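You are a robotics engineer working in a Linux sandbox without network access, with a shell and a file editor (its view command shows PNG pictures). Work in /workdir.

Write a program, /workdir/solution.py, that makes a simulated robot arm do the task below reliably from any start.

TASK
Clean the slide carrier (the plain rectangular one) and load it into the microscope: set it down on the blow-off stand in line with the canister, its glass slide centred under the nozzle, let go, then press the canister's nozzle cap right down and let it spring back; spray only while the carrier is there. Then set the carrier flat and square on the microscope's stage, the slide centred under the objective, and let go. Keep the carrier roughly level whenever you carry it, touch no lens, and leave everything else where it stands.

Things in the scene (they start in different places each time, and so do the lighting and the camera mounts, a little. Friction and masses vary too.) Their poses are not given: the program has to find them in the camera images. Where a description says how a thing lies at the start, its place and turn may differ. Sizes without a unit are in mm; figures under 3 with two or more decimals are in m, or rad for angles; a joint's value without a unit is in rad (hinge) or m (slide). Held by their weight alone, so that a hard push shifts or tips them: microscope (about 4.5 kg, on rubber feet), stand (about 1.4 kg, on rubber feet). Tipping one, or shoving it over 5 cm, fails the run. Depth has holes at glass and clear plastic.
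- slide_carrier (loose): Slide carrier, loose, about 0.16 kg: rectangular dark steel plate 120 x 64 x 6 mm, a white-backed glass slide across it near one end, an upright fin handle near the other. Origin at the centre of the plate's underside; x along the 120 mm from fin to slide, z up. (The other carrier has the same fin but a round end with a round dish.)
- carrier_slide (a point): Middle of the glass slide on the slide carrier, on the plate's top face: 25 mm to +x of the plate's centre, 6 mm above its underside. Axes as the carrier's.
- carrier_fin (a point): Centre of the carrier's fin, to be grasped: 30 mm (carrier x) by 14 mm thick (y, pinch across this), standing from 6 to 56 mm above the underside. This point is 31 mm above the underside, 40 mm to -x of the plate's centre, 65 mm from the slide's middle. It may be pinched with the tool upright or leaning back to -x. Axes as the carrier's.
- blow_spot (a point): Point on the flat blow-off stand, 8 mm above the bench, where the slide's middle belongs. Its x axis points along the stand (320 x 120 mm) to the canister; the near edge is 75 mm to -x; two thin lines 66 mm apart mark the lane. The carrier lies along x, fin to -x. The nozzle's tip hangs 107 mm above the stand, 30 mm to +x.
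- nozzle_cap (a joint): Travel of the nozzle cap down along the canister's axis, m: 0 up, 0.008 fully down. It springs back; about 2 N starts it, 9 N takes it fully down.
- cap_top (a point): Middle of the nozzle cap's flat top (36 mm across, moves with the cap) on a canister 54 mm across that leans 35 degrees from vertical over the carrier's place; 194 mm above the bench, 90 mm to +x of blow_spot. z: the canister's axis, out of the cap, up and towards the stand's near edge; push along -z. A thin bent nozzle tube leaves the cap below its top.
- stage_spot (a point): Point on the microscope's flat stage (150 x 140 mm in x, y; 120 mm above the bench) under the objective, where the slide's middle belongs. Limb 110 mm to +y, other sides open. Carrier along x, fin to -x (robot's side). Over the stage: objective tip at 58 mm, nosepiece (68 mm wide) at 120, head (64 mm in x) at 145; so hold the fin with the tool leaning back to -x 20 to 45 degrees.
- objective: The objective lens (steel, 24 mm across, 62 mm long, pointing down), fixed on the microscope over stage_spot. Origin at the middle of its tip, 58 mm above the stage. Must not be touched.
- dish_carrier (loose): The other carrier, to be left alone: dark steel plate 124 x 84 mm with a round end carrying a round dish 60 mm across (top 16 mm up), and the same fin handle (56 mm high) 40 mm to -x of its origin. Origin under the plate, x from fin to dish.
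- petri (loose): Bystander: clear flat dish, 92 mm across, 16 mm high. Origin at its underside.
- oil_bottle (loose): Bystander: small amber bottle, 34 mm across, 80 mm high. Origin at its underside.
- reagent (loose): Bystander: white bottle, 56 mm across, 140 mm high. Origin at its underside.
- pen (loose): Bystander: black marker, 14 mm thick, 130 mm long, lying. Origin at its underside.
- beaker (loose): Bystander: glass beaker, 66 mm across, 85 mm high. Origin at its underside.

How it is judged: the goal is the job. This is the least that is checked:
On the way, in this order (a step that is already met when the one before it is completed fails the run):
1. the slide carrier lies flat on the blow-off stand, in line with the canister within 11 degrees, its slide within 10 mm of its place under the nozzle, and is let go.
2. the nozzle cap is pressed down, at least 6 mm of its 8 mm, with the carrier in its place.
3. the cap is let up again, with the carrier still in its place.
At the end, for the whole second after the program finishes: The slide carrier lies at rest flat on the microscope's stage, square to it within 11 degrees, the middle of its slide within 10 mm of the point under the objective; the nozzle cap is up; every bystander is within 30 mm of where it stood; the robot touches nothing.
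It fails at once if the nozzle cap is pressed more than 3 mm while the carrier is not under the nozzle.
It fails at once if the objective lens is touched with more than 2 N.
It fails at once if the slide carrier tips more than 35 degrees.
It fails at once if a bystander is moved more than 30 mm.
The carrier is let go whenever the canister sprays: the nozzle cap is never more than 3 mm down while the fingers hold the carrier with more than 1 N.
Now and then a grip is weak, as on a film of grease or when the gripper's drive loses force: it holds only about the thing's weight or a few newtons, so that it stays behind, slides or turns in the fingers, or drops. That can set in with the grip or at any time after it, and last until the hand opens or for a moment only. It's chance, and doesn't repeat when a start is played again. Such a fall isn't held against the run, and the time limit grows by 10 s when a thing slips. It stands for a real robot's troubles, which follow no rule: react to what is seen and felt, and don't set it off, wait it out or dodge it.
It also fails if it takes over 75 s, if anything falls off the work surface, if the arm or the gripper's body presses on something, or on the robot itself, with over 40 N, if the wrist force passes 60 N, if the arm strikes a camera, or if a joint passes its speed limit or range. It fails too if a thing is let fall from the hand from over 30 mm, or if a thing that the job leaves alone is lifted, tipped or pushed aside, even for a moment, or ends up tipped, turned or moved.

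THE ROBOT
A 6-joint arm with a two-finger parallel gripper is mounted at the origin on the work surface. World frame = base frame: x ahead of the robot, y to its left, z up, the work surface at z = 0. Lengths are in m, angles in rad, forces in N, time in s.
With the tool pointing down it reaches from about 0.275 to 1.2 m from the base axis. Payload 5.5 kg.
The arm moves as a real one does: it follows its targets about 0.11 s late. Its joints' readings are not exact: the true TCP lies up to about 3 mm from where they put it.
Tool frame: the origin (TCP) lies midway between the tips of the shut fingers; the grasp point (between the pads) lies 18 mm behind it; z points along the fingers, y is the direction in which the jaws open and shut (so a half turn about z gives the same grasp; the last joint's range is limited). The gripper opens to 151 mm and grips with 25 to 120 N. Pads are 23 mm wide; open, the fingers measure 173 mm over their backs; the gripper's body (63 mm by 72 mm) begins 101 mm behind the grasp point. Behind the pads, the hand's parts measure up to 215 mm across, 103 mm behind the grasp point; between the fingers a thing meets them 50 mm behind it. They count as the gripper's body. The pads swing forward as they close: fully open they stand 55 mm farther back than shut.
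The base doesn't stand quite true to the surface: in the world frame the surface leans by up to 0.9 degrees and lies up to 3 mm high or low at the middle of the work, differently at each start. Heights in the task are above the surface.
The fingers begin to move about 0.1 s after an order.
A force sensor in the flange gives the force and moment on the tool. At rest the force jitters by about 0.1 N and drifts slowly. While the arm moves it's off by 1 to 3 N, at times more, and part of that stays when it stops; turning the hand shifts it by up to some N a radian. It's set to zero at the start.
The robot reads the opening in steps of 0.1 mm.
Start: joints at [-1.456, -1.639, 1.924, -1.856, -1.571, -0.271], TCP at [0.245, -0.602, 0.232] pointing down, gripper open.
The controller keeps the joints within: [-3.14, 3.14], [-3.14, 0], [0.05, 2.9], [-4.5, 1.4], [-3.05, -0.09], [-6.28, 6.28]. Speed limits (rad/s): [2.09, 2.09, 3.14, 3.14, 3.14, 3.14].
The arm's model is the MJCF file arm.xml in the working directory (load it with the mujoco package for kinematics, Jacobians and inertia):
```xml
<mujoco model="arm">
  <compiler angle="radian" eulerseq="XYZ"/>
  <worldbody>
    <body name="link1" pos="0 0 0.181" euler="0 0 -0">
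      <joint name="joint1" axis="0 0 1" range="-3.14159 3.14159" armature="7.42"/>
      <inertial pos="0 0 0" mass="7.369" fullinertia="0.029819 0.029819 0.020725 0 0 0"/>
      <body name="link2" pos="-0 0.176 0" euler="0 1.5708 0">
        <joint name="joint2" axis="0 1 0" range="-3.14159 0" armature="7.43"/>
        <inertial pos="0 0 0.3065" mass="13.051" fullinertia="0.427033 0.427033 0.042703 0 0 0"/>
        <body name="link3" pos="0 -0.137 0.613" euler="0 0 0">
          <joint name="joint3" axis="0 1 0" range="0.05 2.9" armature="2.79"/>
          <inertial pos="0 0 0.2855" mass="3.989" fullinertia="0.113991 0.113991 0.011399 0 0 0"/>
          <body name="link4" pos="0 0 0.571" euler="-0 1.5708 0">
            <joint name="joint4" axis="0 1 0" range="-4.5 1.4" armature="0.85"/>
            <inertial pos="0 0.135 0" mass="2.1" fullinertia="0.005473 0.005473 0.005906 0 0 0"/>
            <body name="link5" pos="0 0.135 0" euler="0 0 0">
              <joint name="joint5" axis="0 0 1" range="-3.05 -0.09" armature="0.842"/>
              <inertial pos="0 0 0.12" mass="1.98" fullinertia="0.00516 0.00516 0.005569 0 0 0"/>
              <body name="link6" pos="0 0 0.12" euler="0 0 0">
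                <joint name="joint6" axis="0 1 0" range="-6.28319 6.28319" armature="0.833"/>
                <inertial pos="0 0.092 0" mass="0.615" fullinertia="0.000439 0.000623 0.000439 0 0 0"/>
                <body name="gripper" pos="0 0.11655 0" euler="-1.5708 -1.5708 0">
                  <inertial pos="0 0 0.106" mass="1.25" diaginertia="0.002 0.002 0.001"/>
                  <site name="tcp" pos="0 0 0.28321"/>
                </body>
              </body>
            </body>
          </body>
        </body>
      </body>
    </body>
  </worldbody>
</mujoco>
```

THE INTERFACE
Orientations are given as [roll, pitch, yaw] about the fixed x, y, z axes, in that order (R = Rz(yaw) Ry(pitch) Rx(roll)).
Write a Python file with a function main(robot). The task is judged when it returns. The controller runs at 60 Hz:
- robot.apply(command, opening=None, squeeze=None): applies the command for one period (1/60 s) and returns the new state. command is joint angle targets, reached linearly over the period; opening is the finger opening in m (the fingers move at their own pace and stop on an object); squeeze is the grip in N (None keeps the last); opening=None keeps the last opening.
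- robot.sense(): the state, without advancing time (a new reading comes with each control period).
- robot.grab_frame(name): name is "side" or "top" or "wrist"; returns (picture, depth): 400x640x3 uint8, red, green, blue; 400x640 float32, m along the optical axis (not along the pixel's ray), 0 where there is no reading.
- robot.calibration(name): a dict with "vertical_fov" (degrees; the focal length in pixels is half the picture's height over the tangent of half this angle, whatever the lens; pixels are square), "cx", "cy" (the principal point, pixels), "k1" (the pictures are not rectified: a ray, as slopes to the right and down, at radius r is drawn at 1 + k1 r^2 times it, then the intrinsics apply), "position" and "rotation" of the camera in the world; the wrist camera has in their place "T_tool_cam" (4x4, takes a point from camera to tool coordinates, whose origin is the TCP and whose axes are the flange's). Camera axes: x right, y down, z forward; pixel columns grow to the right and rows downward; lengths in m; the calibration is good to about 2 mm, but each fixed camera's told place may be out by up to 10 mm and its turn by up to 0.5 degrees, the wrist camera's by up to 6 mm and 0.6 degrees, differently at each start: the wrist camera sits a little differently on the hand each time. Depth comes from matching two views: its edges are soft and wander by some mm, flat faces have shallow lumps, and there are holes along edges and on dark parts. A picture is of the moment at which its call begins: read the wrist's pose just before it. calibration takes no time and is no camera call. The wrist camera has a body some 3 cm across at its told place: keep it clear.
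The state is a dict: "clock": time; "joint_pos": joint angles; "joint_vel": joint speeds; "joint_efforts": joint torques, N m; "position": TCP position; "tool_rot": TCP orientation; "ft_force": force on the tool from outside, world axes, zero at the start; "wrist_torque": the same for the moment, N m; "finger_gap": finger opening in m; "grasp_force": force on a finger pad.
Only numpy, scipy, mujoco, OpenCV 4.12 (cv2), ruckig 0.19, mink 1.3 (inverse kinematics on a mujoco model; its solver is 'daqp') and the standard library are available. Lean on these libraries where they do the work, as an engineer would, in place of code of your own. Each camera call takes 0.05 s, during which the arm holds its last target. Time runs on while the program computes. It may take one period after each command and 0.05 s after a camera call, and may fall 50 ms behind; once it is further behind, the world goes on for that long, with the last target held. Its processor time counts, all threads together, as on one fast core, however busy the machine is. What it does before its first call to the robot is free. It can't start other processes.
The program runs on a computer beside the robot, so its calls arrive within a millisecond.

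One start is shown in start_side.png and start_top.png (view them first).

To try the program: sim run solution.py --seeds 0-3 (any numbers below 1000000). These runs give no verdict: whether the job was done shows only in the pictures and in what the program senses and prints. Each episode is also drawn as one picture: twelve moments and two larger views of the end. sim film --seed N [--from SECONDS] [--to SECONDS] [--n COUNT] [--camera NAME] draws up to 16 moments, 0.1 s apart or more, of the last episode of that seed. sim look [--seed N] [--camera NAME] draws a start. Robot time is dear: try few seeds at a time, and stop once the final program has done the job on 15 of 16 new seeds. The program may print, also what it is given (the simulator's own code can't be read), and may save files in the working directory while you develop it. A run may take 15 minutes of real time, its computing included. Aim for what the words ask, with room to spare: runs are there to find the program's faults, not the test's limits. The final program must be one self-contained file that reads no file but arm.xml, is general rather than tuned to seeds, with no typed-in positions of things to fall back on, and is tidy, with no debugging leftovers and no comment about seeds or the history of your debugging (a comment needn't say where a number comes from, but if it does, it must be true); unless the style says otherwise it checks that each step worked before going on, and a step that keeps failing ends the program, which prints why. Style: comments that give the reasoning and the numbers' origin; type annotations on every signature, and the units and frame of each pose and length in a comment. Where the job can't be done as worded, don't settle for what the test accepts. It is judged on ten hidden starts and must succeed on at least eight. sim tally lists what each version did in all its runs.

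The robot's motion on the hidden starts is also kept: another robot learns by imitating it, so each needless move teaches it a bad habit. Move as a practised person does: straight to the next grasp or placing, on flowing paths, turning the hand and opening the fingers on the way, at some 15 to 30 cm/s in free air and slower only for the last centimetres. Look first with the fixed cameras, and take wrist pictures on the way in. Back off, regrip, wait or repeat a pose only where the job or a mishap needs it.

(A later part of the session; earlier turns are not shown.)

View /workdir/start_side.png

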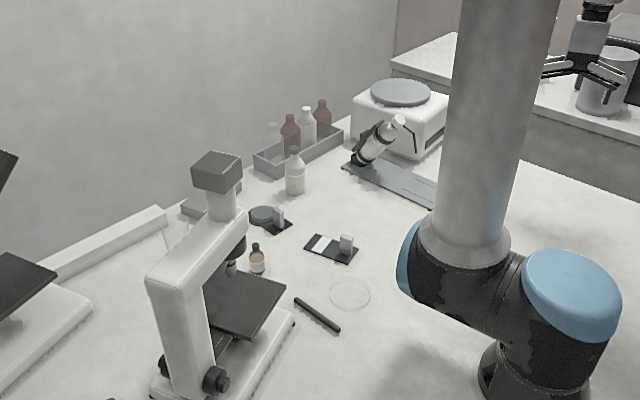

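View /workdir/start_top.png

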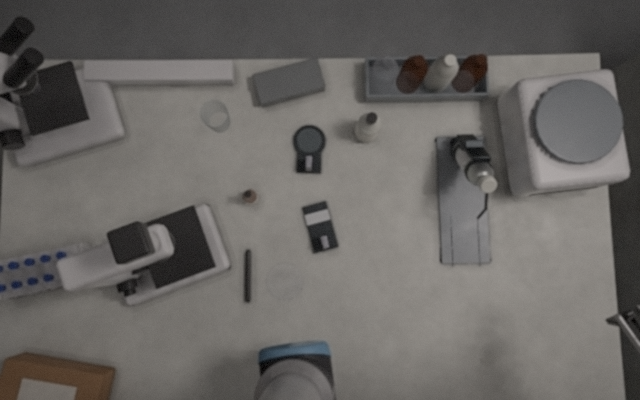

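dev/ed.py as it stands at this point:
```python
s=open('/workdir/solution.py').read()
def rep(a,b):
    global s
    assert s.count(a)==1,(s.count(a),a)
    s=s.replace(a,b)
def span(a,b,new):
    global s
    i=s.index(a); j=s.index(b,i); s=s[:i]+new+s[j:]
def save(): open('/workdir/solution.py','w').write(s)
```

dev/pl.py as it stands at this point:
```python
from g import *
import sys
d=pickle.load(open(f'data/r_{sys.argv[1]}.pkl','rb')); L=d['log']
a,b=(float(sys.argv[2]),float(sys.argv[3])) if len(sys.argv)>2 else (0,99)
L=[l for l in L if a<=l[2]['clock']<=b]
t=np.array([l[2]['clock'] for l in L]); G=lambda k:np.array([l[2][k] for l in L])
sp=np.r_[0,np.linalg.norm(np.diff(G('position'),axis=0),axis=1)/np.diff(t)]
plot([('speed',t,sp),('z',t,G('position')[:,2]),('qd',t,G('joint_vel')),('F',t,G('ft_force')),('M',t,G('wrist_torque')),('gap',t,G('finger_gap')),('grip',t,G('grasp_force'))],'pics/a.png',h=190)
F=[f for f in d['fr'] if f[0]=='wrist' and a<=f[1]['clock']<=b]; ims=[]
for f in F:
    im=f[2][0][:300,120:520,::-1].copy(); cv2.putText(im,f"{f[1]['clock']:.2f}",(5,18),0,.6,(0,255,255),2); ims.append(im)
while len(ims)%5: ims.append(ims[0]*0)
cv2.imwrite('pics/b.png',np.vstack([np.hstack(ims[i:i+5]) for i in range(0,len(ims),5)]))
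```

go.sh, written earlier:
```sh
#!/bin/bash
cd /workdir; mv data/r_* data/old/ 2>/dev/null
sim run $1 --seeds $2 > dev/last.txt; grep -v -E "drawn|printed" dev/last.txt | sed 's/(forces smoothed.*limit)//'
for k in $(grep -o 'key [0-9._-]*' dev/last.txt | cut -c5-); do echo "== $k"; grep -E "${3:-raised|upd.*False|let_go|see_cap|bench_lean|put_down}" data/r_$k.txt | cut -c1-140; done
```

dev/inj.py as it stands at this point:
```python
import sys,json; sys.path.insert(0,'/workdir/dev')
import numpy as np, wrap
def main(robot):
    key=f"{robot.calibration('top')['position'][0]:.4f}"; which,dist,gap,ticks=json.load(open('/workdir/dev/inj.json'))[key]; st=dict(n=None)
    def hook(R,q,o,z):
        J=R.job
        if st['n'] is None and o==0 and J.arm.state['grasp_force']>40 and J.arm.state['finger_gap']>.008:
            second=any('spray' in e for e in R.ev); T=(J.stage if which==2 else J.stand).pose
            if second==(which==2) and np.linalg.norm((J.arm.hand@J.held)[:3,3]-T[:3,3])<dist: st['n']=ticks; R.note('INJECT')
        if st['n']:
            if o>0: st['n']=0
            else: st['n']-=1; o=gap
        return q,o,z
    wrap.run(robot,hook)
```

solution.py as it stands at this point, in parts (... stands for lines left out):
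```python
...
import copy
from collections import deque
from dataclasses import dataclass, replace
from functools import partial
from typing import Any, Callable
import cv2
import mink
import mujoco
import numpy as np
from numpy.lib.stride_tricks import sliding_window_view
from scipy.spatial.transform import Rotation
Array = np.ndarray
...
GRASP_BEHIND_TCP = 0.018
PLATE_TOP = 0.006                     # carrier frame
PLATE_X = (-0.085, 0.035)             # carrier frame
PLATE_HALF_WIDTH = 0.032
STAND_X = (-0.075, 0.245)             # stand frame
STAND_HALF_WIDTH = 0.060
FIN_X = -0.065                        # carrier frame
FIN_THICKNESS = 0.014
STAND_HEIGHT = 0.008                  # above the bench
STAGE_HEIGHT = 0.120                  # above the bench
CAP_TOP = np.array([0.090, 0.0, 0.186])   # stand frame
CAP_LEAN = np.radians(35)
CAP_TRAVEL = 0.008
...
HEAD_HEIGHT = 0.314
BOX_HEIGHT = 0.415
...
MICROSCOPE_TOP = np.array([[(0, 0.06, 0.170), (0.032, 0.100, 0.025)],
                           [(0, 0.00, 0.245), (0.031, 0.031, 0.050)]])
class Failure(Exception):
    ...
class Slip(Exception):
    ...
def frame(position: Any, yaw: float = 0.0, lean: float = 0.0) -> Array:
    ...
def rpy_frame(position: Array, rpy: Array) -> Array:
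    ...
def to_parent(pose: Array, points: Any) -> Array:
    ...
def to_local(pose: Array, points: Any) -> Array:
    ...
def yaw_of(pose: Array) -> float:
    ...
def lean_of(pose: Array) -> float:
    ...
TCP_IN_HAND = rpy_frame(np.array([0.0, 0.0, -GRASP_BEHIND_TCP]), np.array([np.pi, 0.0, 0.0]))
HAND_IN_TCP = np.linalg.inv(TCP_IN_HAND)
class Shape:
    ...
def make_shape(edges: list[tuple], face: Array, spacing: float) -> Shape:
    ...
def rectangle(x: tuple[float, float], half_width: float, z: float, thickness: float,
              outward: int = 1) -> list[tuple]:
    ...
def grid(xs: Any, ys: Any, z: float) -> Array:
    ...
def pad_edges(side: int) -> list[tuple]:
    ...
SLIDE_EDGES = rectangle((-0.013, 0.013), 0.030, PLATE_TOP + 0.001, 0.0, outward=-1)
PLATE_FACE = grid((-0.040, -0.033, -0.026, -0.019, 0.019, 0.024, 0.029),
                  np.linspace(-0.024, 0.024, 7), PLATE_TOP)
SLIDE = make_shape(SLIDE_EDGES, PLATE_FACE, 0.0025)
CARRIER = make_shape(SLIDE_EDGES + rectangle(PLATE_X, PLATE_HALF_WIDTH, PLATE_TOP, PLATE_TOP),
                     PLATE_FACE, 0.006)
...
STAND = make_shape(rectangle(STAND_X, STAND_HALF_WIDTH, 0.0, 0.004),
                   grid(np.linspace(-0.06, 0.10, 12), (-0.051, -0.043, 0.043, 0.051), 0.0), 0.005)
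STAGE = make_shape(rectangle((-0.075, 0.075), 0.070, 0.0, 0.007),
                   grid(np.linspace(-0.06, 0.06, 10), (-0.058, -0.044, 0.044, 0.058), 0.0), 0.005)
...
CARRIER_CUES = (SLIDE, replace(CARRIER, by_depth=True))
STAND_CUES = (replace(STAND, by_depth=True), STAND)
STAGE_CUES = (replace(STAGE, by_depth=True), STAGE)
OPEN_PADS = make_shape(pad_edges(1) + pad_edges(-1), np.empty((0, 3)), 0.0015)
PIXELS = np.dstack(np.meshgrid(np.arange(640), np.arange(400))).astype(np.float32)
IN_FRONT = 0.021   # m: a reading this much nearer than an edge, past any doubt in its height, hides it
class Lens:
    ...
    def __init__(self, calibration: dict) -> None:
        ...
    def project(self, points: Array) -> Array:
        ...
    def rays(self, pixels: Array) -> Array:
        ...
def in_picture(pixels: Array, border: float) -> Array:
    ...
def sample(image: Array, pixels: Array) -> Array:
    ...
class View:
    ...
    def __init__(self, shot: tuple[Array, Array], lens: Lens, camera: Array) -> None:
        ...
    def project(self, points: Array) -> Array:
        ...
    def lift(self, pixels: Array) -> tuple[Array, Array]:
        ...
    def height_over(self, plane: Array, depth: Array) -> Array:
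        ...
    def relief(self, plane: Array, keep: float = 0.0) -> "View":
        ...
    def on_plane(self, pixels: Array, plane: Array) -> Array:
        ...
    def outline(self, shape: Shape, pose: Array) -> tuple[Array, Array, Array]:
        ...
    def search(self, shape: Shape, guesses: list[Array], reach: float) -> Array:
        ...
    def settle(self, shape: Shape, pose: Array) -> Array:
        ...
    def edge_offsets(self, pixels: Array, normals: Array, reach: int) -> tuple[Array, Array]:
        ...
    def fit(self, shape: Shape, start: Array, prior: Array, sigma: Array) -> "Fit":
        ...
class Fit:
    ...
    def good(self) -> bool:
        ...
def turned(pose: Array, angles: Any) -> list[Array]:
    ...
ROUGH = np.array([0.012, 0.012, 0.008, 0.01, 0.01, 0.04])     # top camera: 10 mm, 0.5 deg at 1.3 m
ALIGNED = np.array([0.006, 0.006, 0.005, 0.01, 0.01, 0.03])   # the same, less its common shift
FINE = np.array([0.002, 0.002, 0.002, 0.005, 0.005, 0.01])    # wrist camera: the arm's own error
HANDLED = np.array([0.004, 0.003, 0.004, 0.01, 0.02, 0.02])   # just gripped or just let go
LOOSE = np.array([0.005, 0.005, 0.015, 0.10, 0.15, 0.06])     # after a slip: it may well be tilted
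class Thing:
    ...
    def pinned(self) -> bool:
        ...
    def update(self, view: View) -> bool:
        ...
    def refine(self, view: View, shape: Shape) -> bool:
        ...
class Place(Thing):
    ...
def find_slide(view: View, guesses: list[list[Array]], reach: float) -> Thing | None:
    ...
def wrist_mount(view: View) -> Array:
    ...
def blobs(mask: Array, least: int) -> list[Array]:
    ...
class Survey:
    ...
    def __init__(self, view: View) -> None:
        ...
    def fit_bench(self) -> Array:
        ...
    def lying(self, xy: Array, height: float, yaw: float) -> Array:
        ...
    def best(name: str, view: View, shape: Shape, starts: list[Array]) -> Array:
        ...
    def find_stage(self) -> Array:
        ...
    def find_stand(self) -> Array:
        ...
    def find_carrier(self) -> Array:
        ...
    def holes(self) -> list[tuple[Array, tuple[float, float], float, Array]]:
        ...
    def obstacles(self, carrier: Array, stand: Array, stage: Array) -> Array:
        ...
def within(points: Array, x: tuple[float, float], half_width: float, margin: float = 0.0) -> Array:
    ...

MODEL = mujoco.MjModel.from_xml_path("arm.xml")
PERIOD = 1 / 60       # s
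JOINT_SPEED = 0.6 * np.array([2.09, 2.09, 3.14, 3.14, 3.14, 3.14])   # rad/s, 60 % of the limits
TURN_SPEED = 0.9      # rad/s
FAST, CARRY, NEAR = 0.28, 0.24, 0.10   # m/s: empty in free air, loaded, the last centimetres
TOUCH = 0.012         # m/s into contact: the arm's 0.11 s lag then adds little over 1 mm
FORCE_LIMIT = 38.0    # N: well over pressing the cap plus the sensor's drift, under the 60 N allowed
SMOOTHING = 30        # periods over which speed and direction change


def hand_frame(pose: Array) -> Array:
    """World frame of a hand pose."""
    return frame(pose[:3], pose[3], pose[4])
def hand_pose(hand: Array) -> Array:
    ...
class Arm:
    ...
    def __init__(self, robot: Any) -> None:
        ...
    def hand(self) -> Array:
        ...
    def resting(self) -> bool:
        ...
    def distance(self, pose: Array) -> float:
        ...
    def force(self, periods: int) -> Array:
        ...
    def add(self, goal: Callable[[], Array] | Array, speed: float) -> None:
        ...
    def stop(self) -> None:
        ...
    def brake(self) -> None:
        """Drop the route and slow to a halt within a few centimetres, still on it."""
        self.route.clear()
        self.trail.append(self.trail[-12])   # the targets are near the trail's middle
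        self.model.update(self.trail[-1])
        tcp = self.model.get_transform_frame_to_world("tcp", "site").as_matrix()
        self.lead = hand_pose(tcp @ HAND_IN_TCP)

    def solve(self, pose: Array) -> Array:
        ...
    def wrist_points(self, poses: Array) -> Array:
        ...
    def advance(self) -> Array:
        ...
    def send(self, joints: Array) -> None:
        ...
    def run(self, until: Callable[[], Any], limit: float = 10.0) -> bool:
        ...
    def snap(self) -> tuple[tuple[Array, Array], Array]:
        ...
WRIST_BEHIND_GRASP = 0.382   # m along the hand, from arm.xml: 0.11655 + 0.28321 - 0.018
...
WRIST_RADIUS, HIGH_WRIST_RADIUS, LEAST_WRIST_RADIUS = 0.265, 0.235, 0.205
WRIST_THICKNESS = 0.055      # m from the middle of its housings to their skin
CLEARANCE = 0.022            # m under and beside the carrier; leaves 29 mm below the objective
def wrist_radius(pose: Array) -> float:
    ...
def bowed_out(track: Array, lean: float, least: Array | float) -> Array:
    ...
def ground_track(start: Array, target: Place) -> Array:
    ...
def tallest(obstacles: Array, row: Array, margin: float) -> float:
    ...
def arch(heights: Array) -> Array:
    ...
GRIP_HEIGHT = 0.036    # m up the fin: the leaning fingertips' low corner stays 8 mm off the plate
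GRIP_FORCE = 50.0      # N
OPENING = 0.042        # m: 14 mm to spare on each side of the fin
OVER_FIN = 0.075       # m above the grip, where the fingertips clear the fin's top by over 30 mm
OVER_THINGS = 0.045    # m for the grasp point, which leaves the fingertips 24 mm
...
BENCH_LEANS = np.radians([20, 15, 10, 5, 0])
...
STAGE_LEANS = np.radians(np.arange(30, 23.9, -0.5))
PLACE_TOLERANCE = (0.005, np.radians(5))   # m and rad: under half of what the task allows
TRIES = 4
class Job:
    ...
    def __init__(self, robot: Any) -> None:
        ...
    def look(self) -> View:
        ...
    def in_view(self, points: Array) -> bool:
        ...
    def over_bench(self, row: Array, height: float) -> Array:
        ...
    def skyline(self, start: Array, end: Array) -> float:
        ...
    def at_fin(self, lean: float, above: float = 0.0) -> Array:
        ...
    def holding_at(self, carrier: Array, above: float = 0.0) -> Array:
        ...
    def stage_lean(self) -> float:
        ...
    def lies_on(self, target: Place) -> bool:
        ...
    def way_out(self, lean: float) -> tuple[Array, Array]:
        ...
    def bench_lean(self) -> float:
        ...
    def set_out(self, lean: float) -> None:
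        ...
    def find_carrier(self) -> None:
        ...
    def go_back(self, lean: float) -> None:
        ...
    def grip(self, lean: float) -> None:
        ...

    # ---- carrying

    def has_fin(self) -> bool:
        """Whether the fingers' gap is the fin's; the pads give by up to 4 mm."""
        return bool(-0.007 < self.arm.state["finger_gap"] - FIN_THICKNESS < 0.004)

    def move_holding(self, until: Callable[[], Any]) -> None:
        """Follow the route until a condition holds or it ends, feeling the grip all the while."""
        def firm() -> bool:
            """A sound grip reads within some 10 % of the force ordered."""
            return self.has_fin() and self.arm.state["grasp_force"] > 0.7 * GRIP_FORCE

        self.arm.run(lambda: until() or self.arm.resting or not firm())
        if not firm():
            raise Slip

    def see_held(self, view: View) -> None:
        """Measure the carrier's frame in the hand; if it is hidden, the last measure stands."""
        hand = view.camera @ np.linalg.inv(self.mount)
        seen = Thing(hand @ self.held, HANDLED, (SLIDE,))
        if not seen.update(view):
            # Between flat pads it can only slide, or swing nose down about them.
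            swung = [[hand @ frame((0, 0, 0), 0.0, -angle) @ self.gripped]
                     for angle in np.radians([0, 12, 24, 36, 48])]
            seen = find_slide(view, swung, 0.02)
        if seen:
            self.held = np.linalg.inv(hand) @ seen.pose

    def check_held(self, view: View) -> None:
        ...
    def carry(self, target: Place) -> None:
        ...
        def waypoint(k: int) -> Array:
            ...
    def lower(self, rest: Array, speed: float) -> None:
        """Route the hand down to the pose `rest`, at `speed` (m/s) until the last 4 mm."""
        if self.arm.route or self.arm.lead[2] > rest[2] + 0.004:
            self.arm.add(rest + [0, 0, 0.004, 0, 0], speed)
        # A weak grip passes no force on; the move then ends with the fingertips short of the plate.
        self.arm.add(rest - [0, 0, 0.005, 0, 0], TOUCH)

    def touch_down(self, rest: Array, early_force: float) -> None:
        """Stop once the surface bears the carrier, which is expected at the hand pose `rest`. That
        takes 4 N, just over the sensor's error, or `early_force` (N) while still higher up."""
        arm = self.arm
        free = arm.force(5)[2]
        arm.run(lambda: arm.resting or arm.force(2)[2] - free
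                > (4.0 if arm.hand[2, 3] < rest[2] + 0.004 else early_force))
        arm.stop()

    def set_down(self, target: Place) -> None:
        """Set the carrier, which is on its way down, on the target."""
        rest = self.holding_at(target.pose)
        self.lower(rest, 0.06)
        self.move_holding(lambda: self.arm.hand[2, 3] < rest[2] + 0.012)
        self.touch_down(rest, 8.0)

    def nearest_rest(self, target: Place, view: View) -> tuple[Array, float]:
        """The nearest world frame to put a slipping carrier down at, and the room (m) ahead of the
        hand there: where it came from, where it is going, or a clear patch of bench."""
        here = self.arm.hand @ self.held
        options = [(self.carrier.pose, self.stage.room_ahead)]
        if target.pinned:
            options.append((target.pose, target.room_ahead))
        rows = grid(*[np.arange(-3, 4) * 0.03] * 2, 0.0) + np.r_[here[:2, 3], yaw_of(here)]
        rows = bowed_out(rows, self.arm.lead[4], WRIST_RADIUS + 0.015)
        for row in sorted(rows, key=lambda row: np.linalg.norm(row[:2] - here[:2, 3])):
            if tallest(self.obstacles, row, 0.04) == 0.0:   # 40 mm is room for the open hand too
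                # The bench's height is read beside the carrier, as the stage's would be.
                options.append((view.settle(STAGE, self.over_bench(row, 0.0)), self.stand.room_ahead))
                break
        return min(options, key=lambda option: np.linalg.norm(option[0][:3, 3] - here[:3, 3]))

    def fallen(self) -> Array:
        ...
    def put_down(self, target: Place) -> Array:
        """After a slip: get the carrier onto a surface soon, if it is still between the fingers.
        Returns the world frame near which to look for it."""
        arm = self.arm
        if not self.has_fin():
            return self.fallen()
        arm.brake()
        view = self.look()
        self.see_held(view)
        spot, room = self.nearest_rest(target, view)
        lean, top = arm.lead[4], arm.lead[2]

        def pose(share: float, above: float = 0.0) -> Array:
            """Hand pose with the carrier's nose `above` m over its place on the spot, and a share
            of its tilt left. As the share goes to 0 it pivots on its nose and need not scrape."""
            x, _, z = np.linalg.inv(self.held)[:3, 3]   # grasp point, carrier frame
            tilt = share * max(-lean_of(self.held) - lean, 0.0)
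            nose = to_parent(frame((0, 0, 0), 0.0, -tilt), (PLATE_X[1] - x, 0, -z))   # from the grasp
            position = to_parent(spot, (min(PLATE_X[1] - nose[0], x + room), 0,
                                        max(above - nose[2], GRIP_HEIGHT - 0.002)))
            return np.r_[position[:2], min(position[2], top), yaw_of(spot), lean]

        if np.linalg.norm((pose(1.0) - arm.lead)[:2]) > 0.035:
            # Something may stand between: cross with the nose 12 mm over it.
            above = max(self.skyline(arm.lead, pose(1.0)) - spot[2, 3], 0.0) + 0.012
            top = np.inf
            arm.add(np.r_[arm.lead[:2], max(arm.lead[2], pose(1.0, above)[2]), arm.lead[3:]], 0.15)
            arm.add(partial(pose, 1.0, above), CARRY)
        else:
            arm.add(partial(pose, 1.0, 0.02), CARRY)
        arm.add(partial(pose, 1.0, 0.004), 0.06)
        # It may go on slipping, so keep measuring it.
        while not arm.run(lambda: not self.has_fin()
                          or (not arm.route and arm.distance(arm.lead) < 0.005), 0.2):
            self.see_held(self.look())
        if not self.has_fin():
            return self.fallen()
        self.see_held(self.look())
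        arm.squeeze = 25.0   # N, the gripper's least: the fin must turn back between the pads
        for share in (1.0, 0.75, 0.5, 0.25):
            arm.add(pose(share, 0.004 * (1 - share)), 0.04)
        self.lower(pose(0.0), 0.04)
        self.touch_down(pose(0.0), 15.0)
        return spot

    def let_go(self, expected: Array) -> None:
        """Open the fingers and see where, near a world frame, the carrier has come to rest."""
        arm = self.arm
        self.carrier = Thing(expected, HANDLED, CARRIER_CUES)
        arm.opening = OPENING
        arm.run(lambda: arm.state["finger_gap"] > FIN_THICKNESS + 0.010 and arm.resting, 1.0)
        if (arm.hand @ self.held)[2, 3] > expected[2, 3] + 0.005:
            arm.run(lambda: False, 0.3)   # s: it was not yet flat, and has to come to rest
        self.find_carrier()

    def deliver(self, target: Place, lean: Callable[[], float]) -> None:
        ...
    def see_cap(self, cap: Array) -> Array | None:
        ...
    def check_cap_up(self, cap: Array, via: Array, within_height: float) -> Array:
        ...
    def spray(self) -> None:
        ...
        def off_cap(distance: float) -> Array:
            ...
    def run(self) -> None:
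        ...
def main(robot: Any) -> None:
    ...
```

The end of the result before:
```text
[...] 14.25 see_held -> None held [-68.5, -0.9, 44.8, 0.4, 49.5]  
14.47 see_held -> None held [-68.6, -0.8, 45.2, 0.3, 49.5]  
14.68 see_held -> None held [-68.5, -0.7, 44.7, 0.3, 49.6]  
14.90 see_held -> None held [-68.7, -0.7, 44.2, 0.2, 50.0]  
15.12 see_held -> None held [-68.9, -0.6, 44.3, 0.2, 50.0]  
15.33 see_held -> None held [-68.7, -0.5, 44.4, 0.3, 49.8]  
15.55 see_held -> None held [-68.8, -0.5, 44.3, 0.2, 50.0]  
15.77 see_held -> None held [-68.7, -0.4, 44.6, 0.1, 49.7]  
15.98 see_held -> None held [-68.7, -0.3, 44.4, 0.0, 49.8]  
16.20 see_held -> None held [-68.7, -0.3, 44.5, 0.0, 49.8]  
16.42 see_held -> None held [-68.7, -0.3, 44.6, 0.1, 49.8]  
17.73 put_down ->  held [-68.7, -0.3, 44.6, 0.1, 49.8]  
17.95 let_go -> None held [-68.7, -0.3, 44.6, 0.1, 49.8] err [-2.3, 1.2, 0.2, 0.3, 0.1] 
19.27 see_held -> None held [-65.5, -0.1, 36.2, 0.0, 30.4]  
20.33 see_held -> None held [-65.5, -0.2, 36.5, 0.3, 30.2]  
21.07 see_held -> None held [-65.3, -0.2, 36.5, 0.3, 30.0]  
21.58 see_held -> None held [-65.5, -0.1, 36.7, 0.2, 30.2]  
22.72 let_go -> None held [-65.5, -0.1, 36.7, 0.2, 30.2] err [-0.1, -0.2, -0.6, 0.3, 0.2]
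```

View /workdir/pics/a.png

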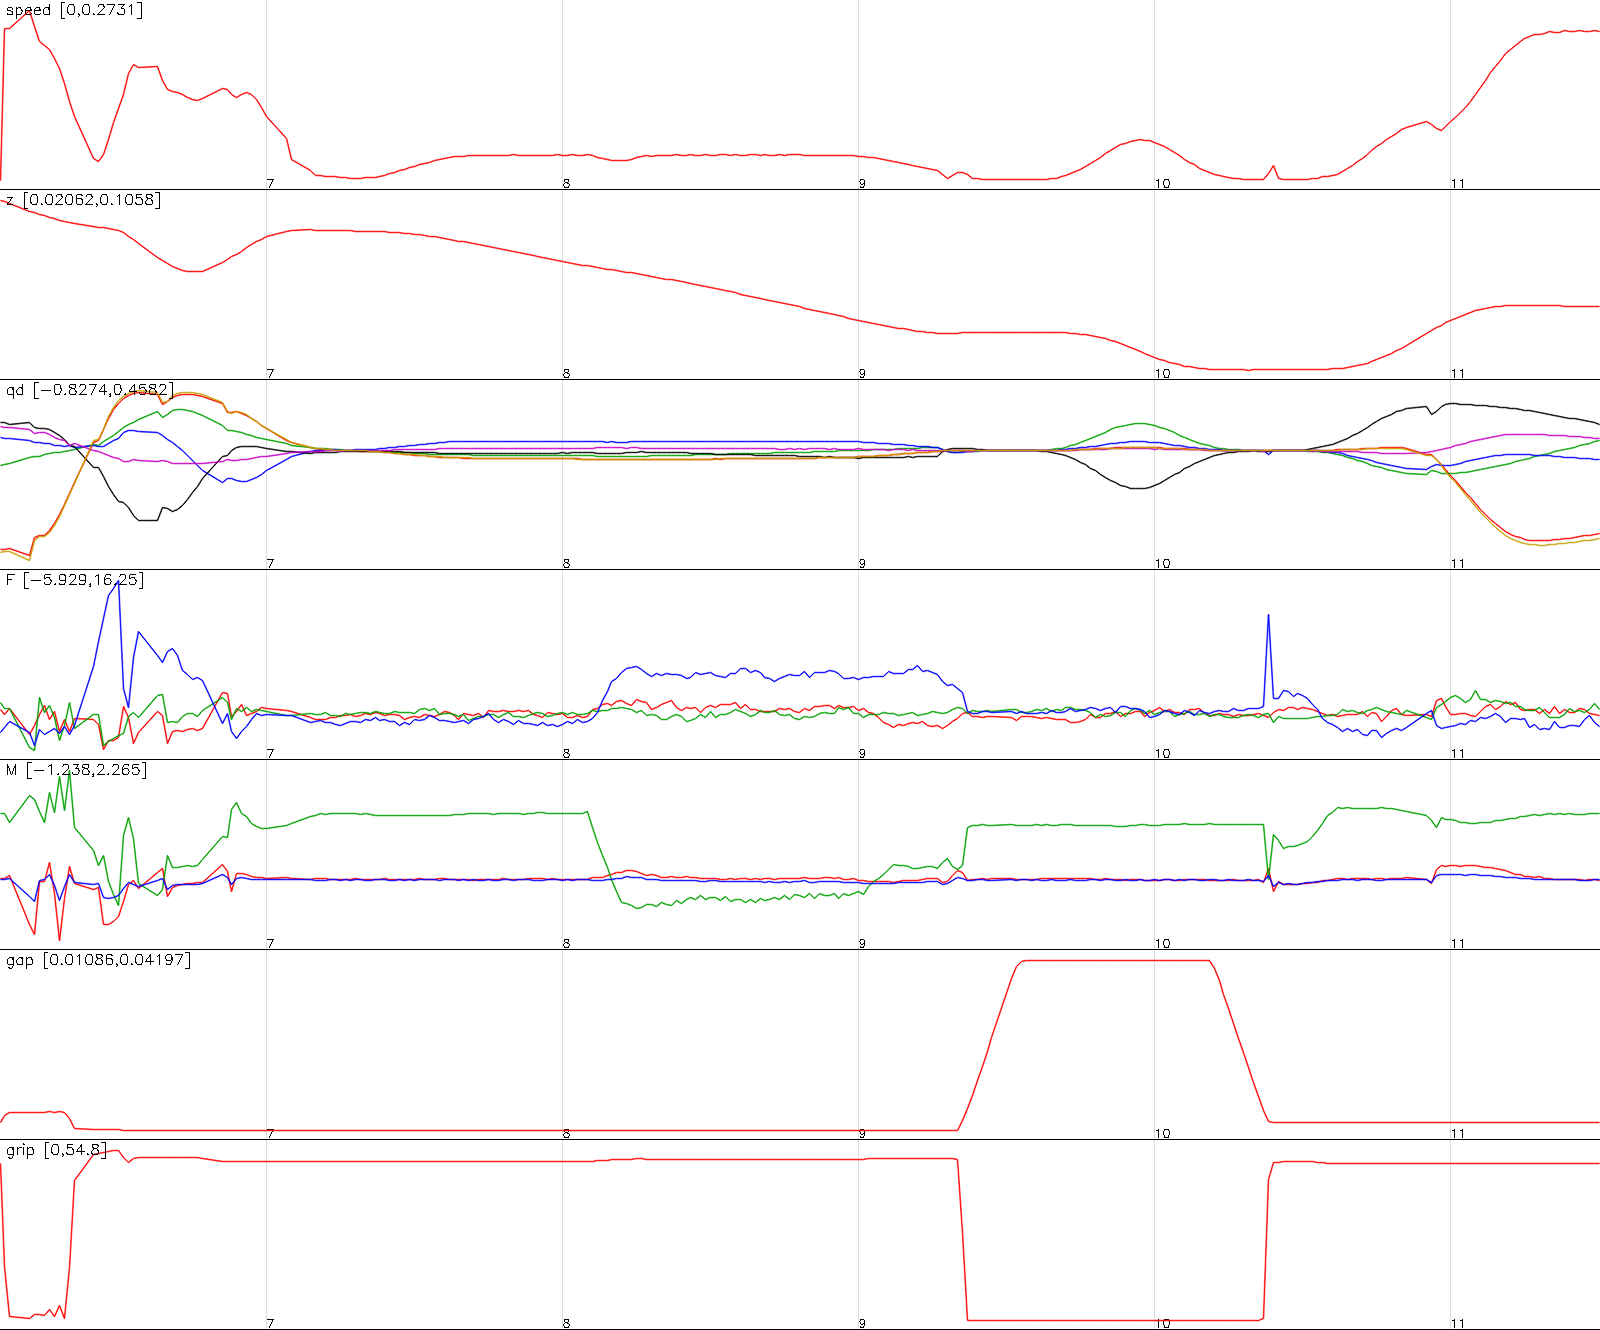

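```bash
cd /workdir; python - <<'E'
import pickle,numpy as np
d=pickle.load(open('data/r_0.4333_0.0294.pkl','rb')); print([(round(s['clock'],2),round(s['position'][2]*1e3,1),round(s['grasp_force']),round(s['ft_force'][2])) for _,_,s in d['log'] if s['clock']>18.4])
E
cat > dev/e7.py <<'E'
from ed import *
rep('''        self.trail.append(self.trail[-12])   # the targets are near the trail's middle
''','''        # The targets are at the trail's middle; forgetting what lies well beyond avoids overshoot.
        for age in range(1, 12):
            self.trail[-age] = self.trail[-12]
''')
rep('FORCE_LIMIT = 38.0 ','FORCE_LIMIT = 45.0 ')
span('    def move_holding(','    def see_held','''    def firm(self) -> bool:
        """Whether the grip feels sound; it then reads within some 10 % of the force ordered."""
        return self.has_fin() and self.arm.state["grasp_force"] > 0.7 * GRIP_FORCE

    def move_holding(self, until: Callable[[], Any]) -> None:
        """Follow the route until a condition holds or it ends, feeling the grip all the while."""
        self.arm.run(lambda: until() or self.arm.resting or not self.firm())
        if not self.firm():
            raise Slip

''')
span('    def touch_down(','    def nearest_rest','''    def borne(self, rest: Array, early_force: float) -> Callable[[], bool]:
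        """A test of whether the surface bears the carrier, as expected at the hand pose `rest`.
        That takes 4 N more than now, just over the sensor's error, or `early_force` (N) higher up."""
        arm = self.arm
        free = arm.force(5)[2]
        return lambda: arm.force(2)[2] - free > (4.0 if arm.hand[2, 3] < rest[2] + 0.004 else early_force)

    def set_down(self, target: Place) -> None:
        """Set the carrier, which is on its way down, on the target."""
        rest = self.holding_at(target.pose)
        self.lower(rest, 0.06)
        self.move_holding(lambda: self.arm.hand[2, 3] < rest[2] + 0.012)
        self.move_holding(self.borne(rest, 8.0))
        self.arm.stop()

''')
span('''            arm.add(partial(pose, 1.0, above), CARRY)''','    def let_go(','''            arm.add(partial(pose, 1.0, above), CARRY)
        arm.add(partial(pose, 1.0, 0.015), CARRY)
        # It may go on slipping, so keep measuring it, the last time with the hand at rest.
        while True:
            there = arm.run(lambda: arm.resting or not self.has_fin(), 0.2)
            if not self.has_fin():
                return self.fallen()
            self.see_held(self.look())
            if there:
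                break
        rest = pose(0.0)
        if arm.lead[2] > rest[2] + 0.0015:   # m; any less and it lies there already
            # Slowly, since a grip that has slipped further and taken hold again meets the surface early.
            for share in (1.0, 0.75, 0.5, 0.25):
                arm.add(pose(share, 0.004 * (1 - share)), 0.025)
            self.lower(rest, 0.025)
            borne = self.borne(rest, 15.0)   # turning the fin back between the pads takes 5 to 10 N
            arm.run(lambda: arm.resting or borne())
            arm.stop()
        return spot

''')
rep("            for share in (1.0, 0.75, 0.5, 0.25):\n                arm.add(pose(share, 0.004 * (1 - share)), 0.025)","            for share in (1.0, 0.75, 0.5, 0.25):\n                arm.add(pose(share, 0.004), 0.025)")
rep('''        if self.arm.route or self.arm.lead[2] > rest[2] + 0.004:
            self.arm.add(rest + [0, 0, 0.004, 0, 0], speed)
''','''        self.arm.add(np.r_[rest[:2], min(rest[2] + 0.004, self.arm.lead[2]), rest[3:]], speed)
''')
save()
E
python dev/e7.py; sed -i "s/'lower',/'lower','firm','borne',/" dev/wrap.py
cat > dev/inj.py <<'E'
import sys,json; sys.path.insert(0,'/workdir/dev')
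import numpy as np, wrap
def main(robot):
    key=f"{robot.calibration('top')['position'][0]:.4f}"; plan=json.load(open('/workdir/dev/inj.json'))[key]; st=dict(n=0,gap=0)
    def hook(R,q,o,z):
        J=R.job
        if plan and not st['n'] and o==0 and J.arm.state['grasp_force']>40 and J.arm.state['finger_gap']>.008:
            which,dist,gap,ticks=plan[0]
            second=any('spray' in e for e in R.ev); T=(J.stage if which==2 else J.stand).pose; p=(J.arm.hand@J.held)[:3,3]
            if second==(which==2) and (np.linalg.norm(p-T[:3,3])<dist if dist>0 else p[2]-J.carrier.pose[2,3]>-dist): st.update(n=ticks,gap=gap); plan.pop(0); R.note('INJECT')
        if st['n']:
            if o>0: st['n']=0
            else: st['n']-=1; o=st['gap']
        return q,o,z
    wrap.run(robot,hook)
E
echo '{"0.4333":[[1,-0.0005,0.0142,14],[2,0.012,0.0142,8]],"0.4265":[[1,-0.008,0.0142,10],[2,0.3,0.0142,9]]}' > dev/inj.json; dev/go.sh dev/inj.py 108,127 "raised|upd.*False|let_go|put_down|INJ"; python dev/pl.py 0.4265_0.0155
```

View /workdir/pics/a.png

```text
[(18.42, np.float64(27.2), 49, -2), (18.43, np.float64(27.4), 49, -3), (18.45, np.float64(27.6), 39, -3), (18.47, np.float64(27.9), 21, -3), (18.48, np.float64(28.3), 10, -3), (18.55, np.float64(31.5), 4, -1), (18.57, np.float64(32.4), 4, -1), (18.58, np.float64(33.4), 4, -3), (18.6, np.float64(34.4), 4, -3), (18.62, np.float64(35.4), 4, -2), (18.68, np.float64(38.9), 31, -3), (18.7, np.float64(39.5), 31, -2), (18.72, np.float64(39.9), 31, -2), (18.73, np.float64(40.1), 31, -2), (18.75, np.float64(40.2), 31, -2), (18.77, np.float64(40.2), 31, -2), (18.78, np.float64(39.9), 31, -2), (18.8, np.float64(39.6), 31, -2), (18.82, np.float64(39.1), 31, -2), (18.83, np.float64(38.5), 32, 5), (18.85, np.float64(38.1), 35, 29), (18.87, np.float64(38.0), 36, 36), (18.88, np.float64(37.9), 37, 42), (18.9, np.float64(37.9), 36, 39)]
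seed 108: stopped at 75.00 s: out of time (75.0 s, 0.09 s of it while the program computed)
  peaks : {'wrist_N': 22.96, 'joint_speed': 0.33}
    The carrier slipped on its way to the blow-off stand; taking a fresh grip.
    Traceback (most recent call last):
      File "/workdir/solution.py", line 1164, in deliver
        self.carry(target)
        ~~~~~~~~~~^^^^^^^^
      File "/workdir/dev/wrap.py", line 29, in w
        try: r=_f(self,*a,**k)
               ~~^^^^^^^^^^^^^
      File "/workdir/solution.py", line 1041, in carry
        self.move_holding(lambda: arm.hand[2, 3] > lifted)
        ~~~~~~~~~~~~~~~~~^^^^^^^^^^^^^^^^^^^^^^^^^^^^^^^^^
      File "/workdir/solution.py", line 992, in move_holding
        raise Slip
    solution.Slip
    
    During handling of the above exception, another exception occurred:
    
    Traceback (most recent call last):
      File "/workdir/dev/wrap.py", line 34, in run
        try: S.main(R)
             ~~~~~~^^^
      File "/workdir/solution.py", line 1260, in main
        Job(robot).run()
        ~~~~~~~~~~~~~~^^
      File "/workdir/dev/wrap.py", line 29, in w
        try: r=_f(self,*a,**k)
               ~~^^^^^^^^^^^^^
      File "/workdir/solution.py", line 1251, in run
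        self.deliver(self.stand, lambda: lean)
        ~~~~~~~~~~~~^^^^^^^^^^^^^^^^^^^^^^^^^^
      File "/workdir/dev/wrap.py", line 29, in w
        try: r=_f(self,*a,**k)
               ~~^^^^^^^^^^^^^
      File "/workdir/solution.py", line 1169, in deliver
        expected = self.put_down(target)
      File "/workdir/dev/wrap.py", line 29, in w
        try: r=_f(self,*a,**k)
               ~~^^^^^^^^^^^^^
      File "/workdir/solution.py", line 1134, in put_down
        self.see_held(self.look())
                      ~~~~~~~~~^^
      File "/workdir/solution.py", line 824, in look
        shot, hand = self.arm.snap()
                     ~~~~~~~~~~~~~^^
      File "/workdir/solution.py", line 719, in snap
        self.send(np.mean([self.advance() for _ in range(4)], axis=0))
        ~~~~~~~~~^^^^^^^^^^^^^^^^^^^^^^^^^^^^^^^^^^^^^^^^^^^^^^^^^^^^^
      File "/workdir/solution.py", line 701, in send
        self.state = self.robot.apply(joints, self.opening, self.squeeze)
                     ~~~~~~~~~~~~~~~~^^^^^^^^^^^^^^^^^^^^^^^^^^^^^^^^^^^^
      File "/workdir/dev/wrap.py", line 8, in apply
        st=s.r.apply(q,o,z); s.t=st['clock']; s.log.append((np.array(q),o,st)); return st
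    Over: ended
seed 127: ran (4.92 s, 0.12 s of it while the program computed)
  peaks : {'wrist_N': 60.33, 'joint_speed': 0.28}
    The carrier slipped on its way to the blow-off stand; taking a fresh grip.
    Stopped: the hand has run into something.
    key 0.4265_0.0155 end 4.9
2 run
== 0.4265_0.0155
 4.37 INJECT
 4.48 carry raised Slip()
 4.88 put_down raised Failure('the hand has run into something')
 4.88 deliver raised Failure('the hand has run into something')
 4.88 run raised Failure('the hand has run into something')
```

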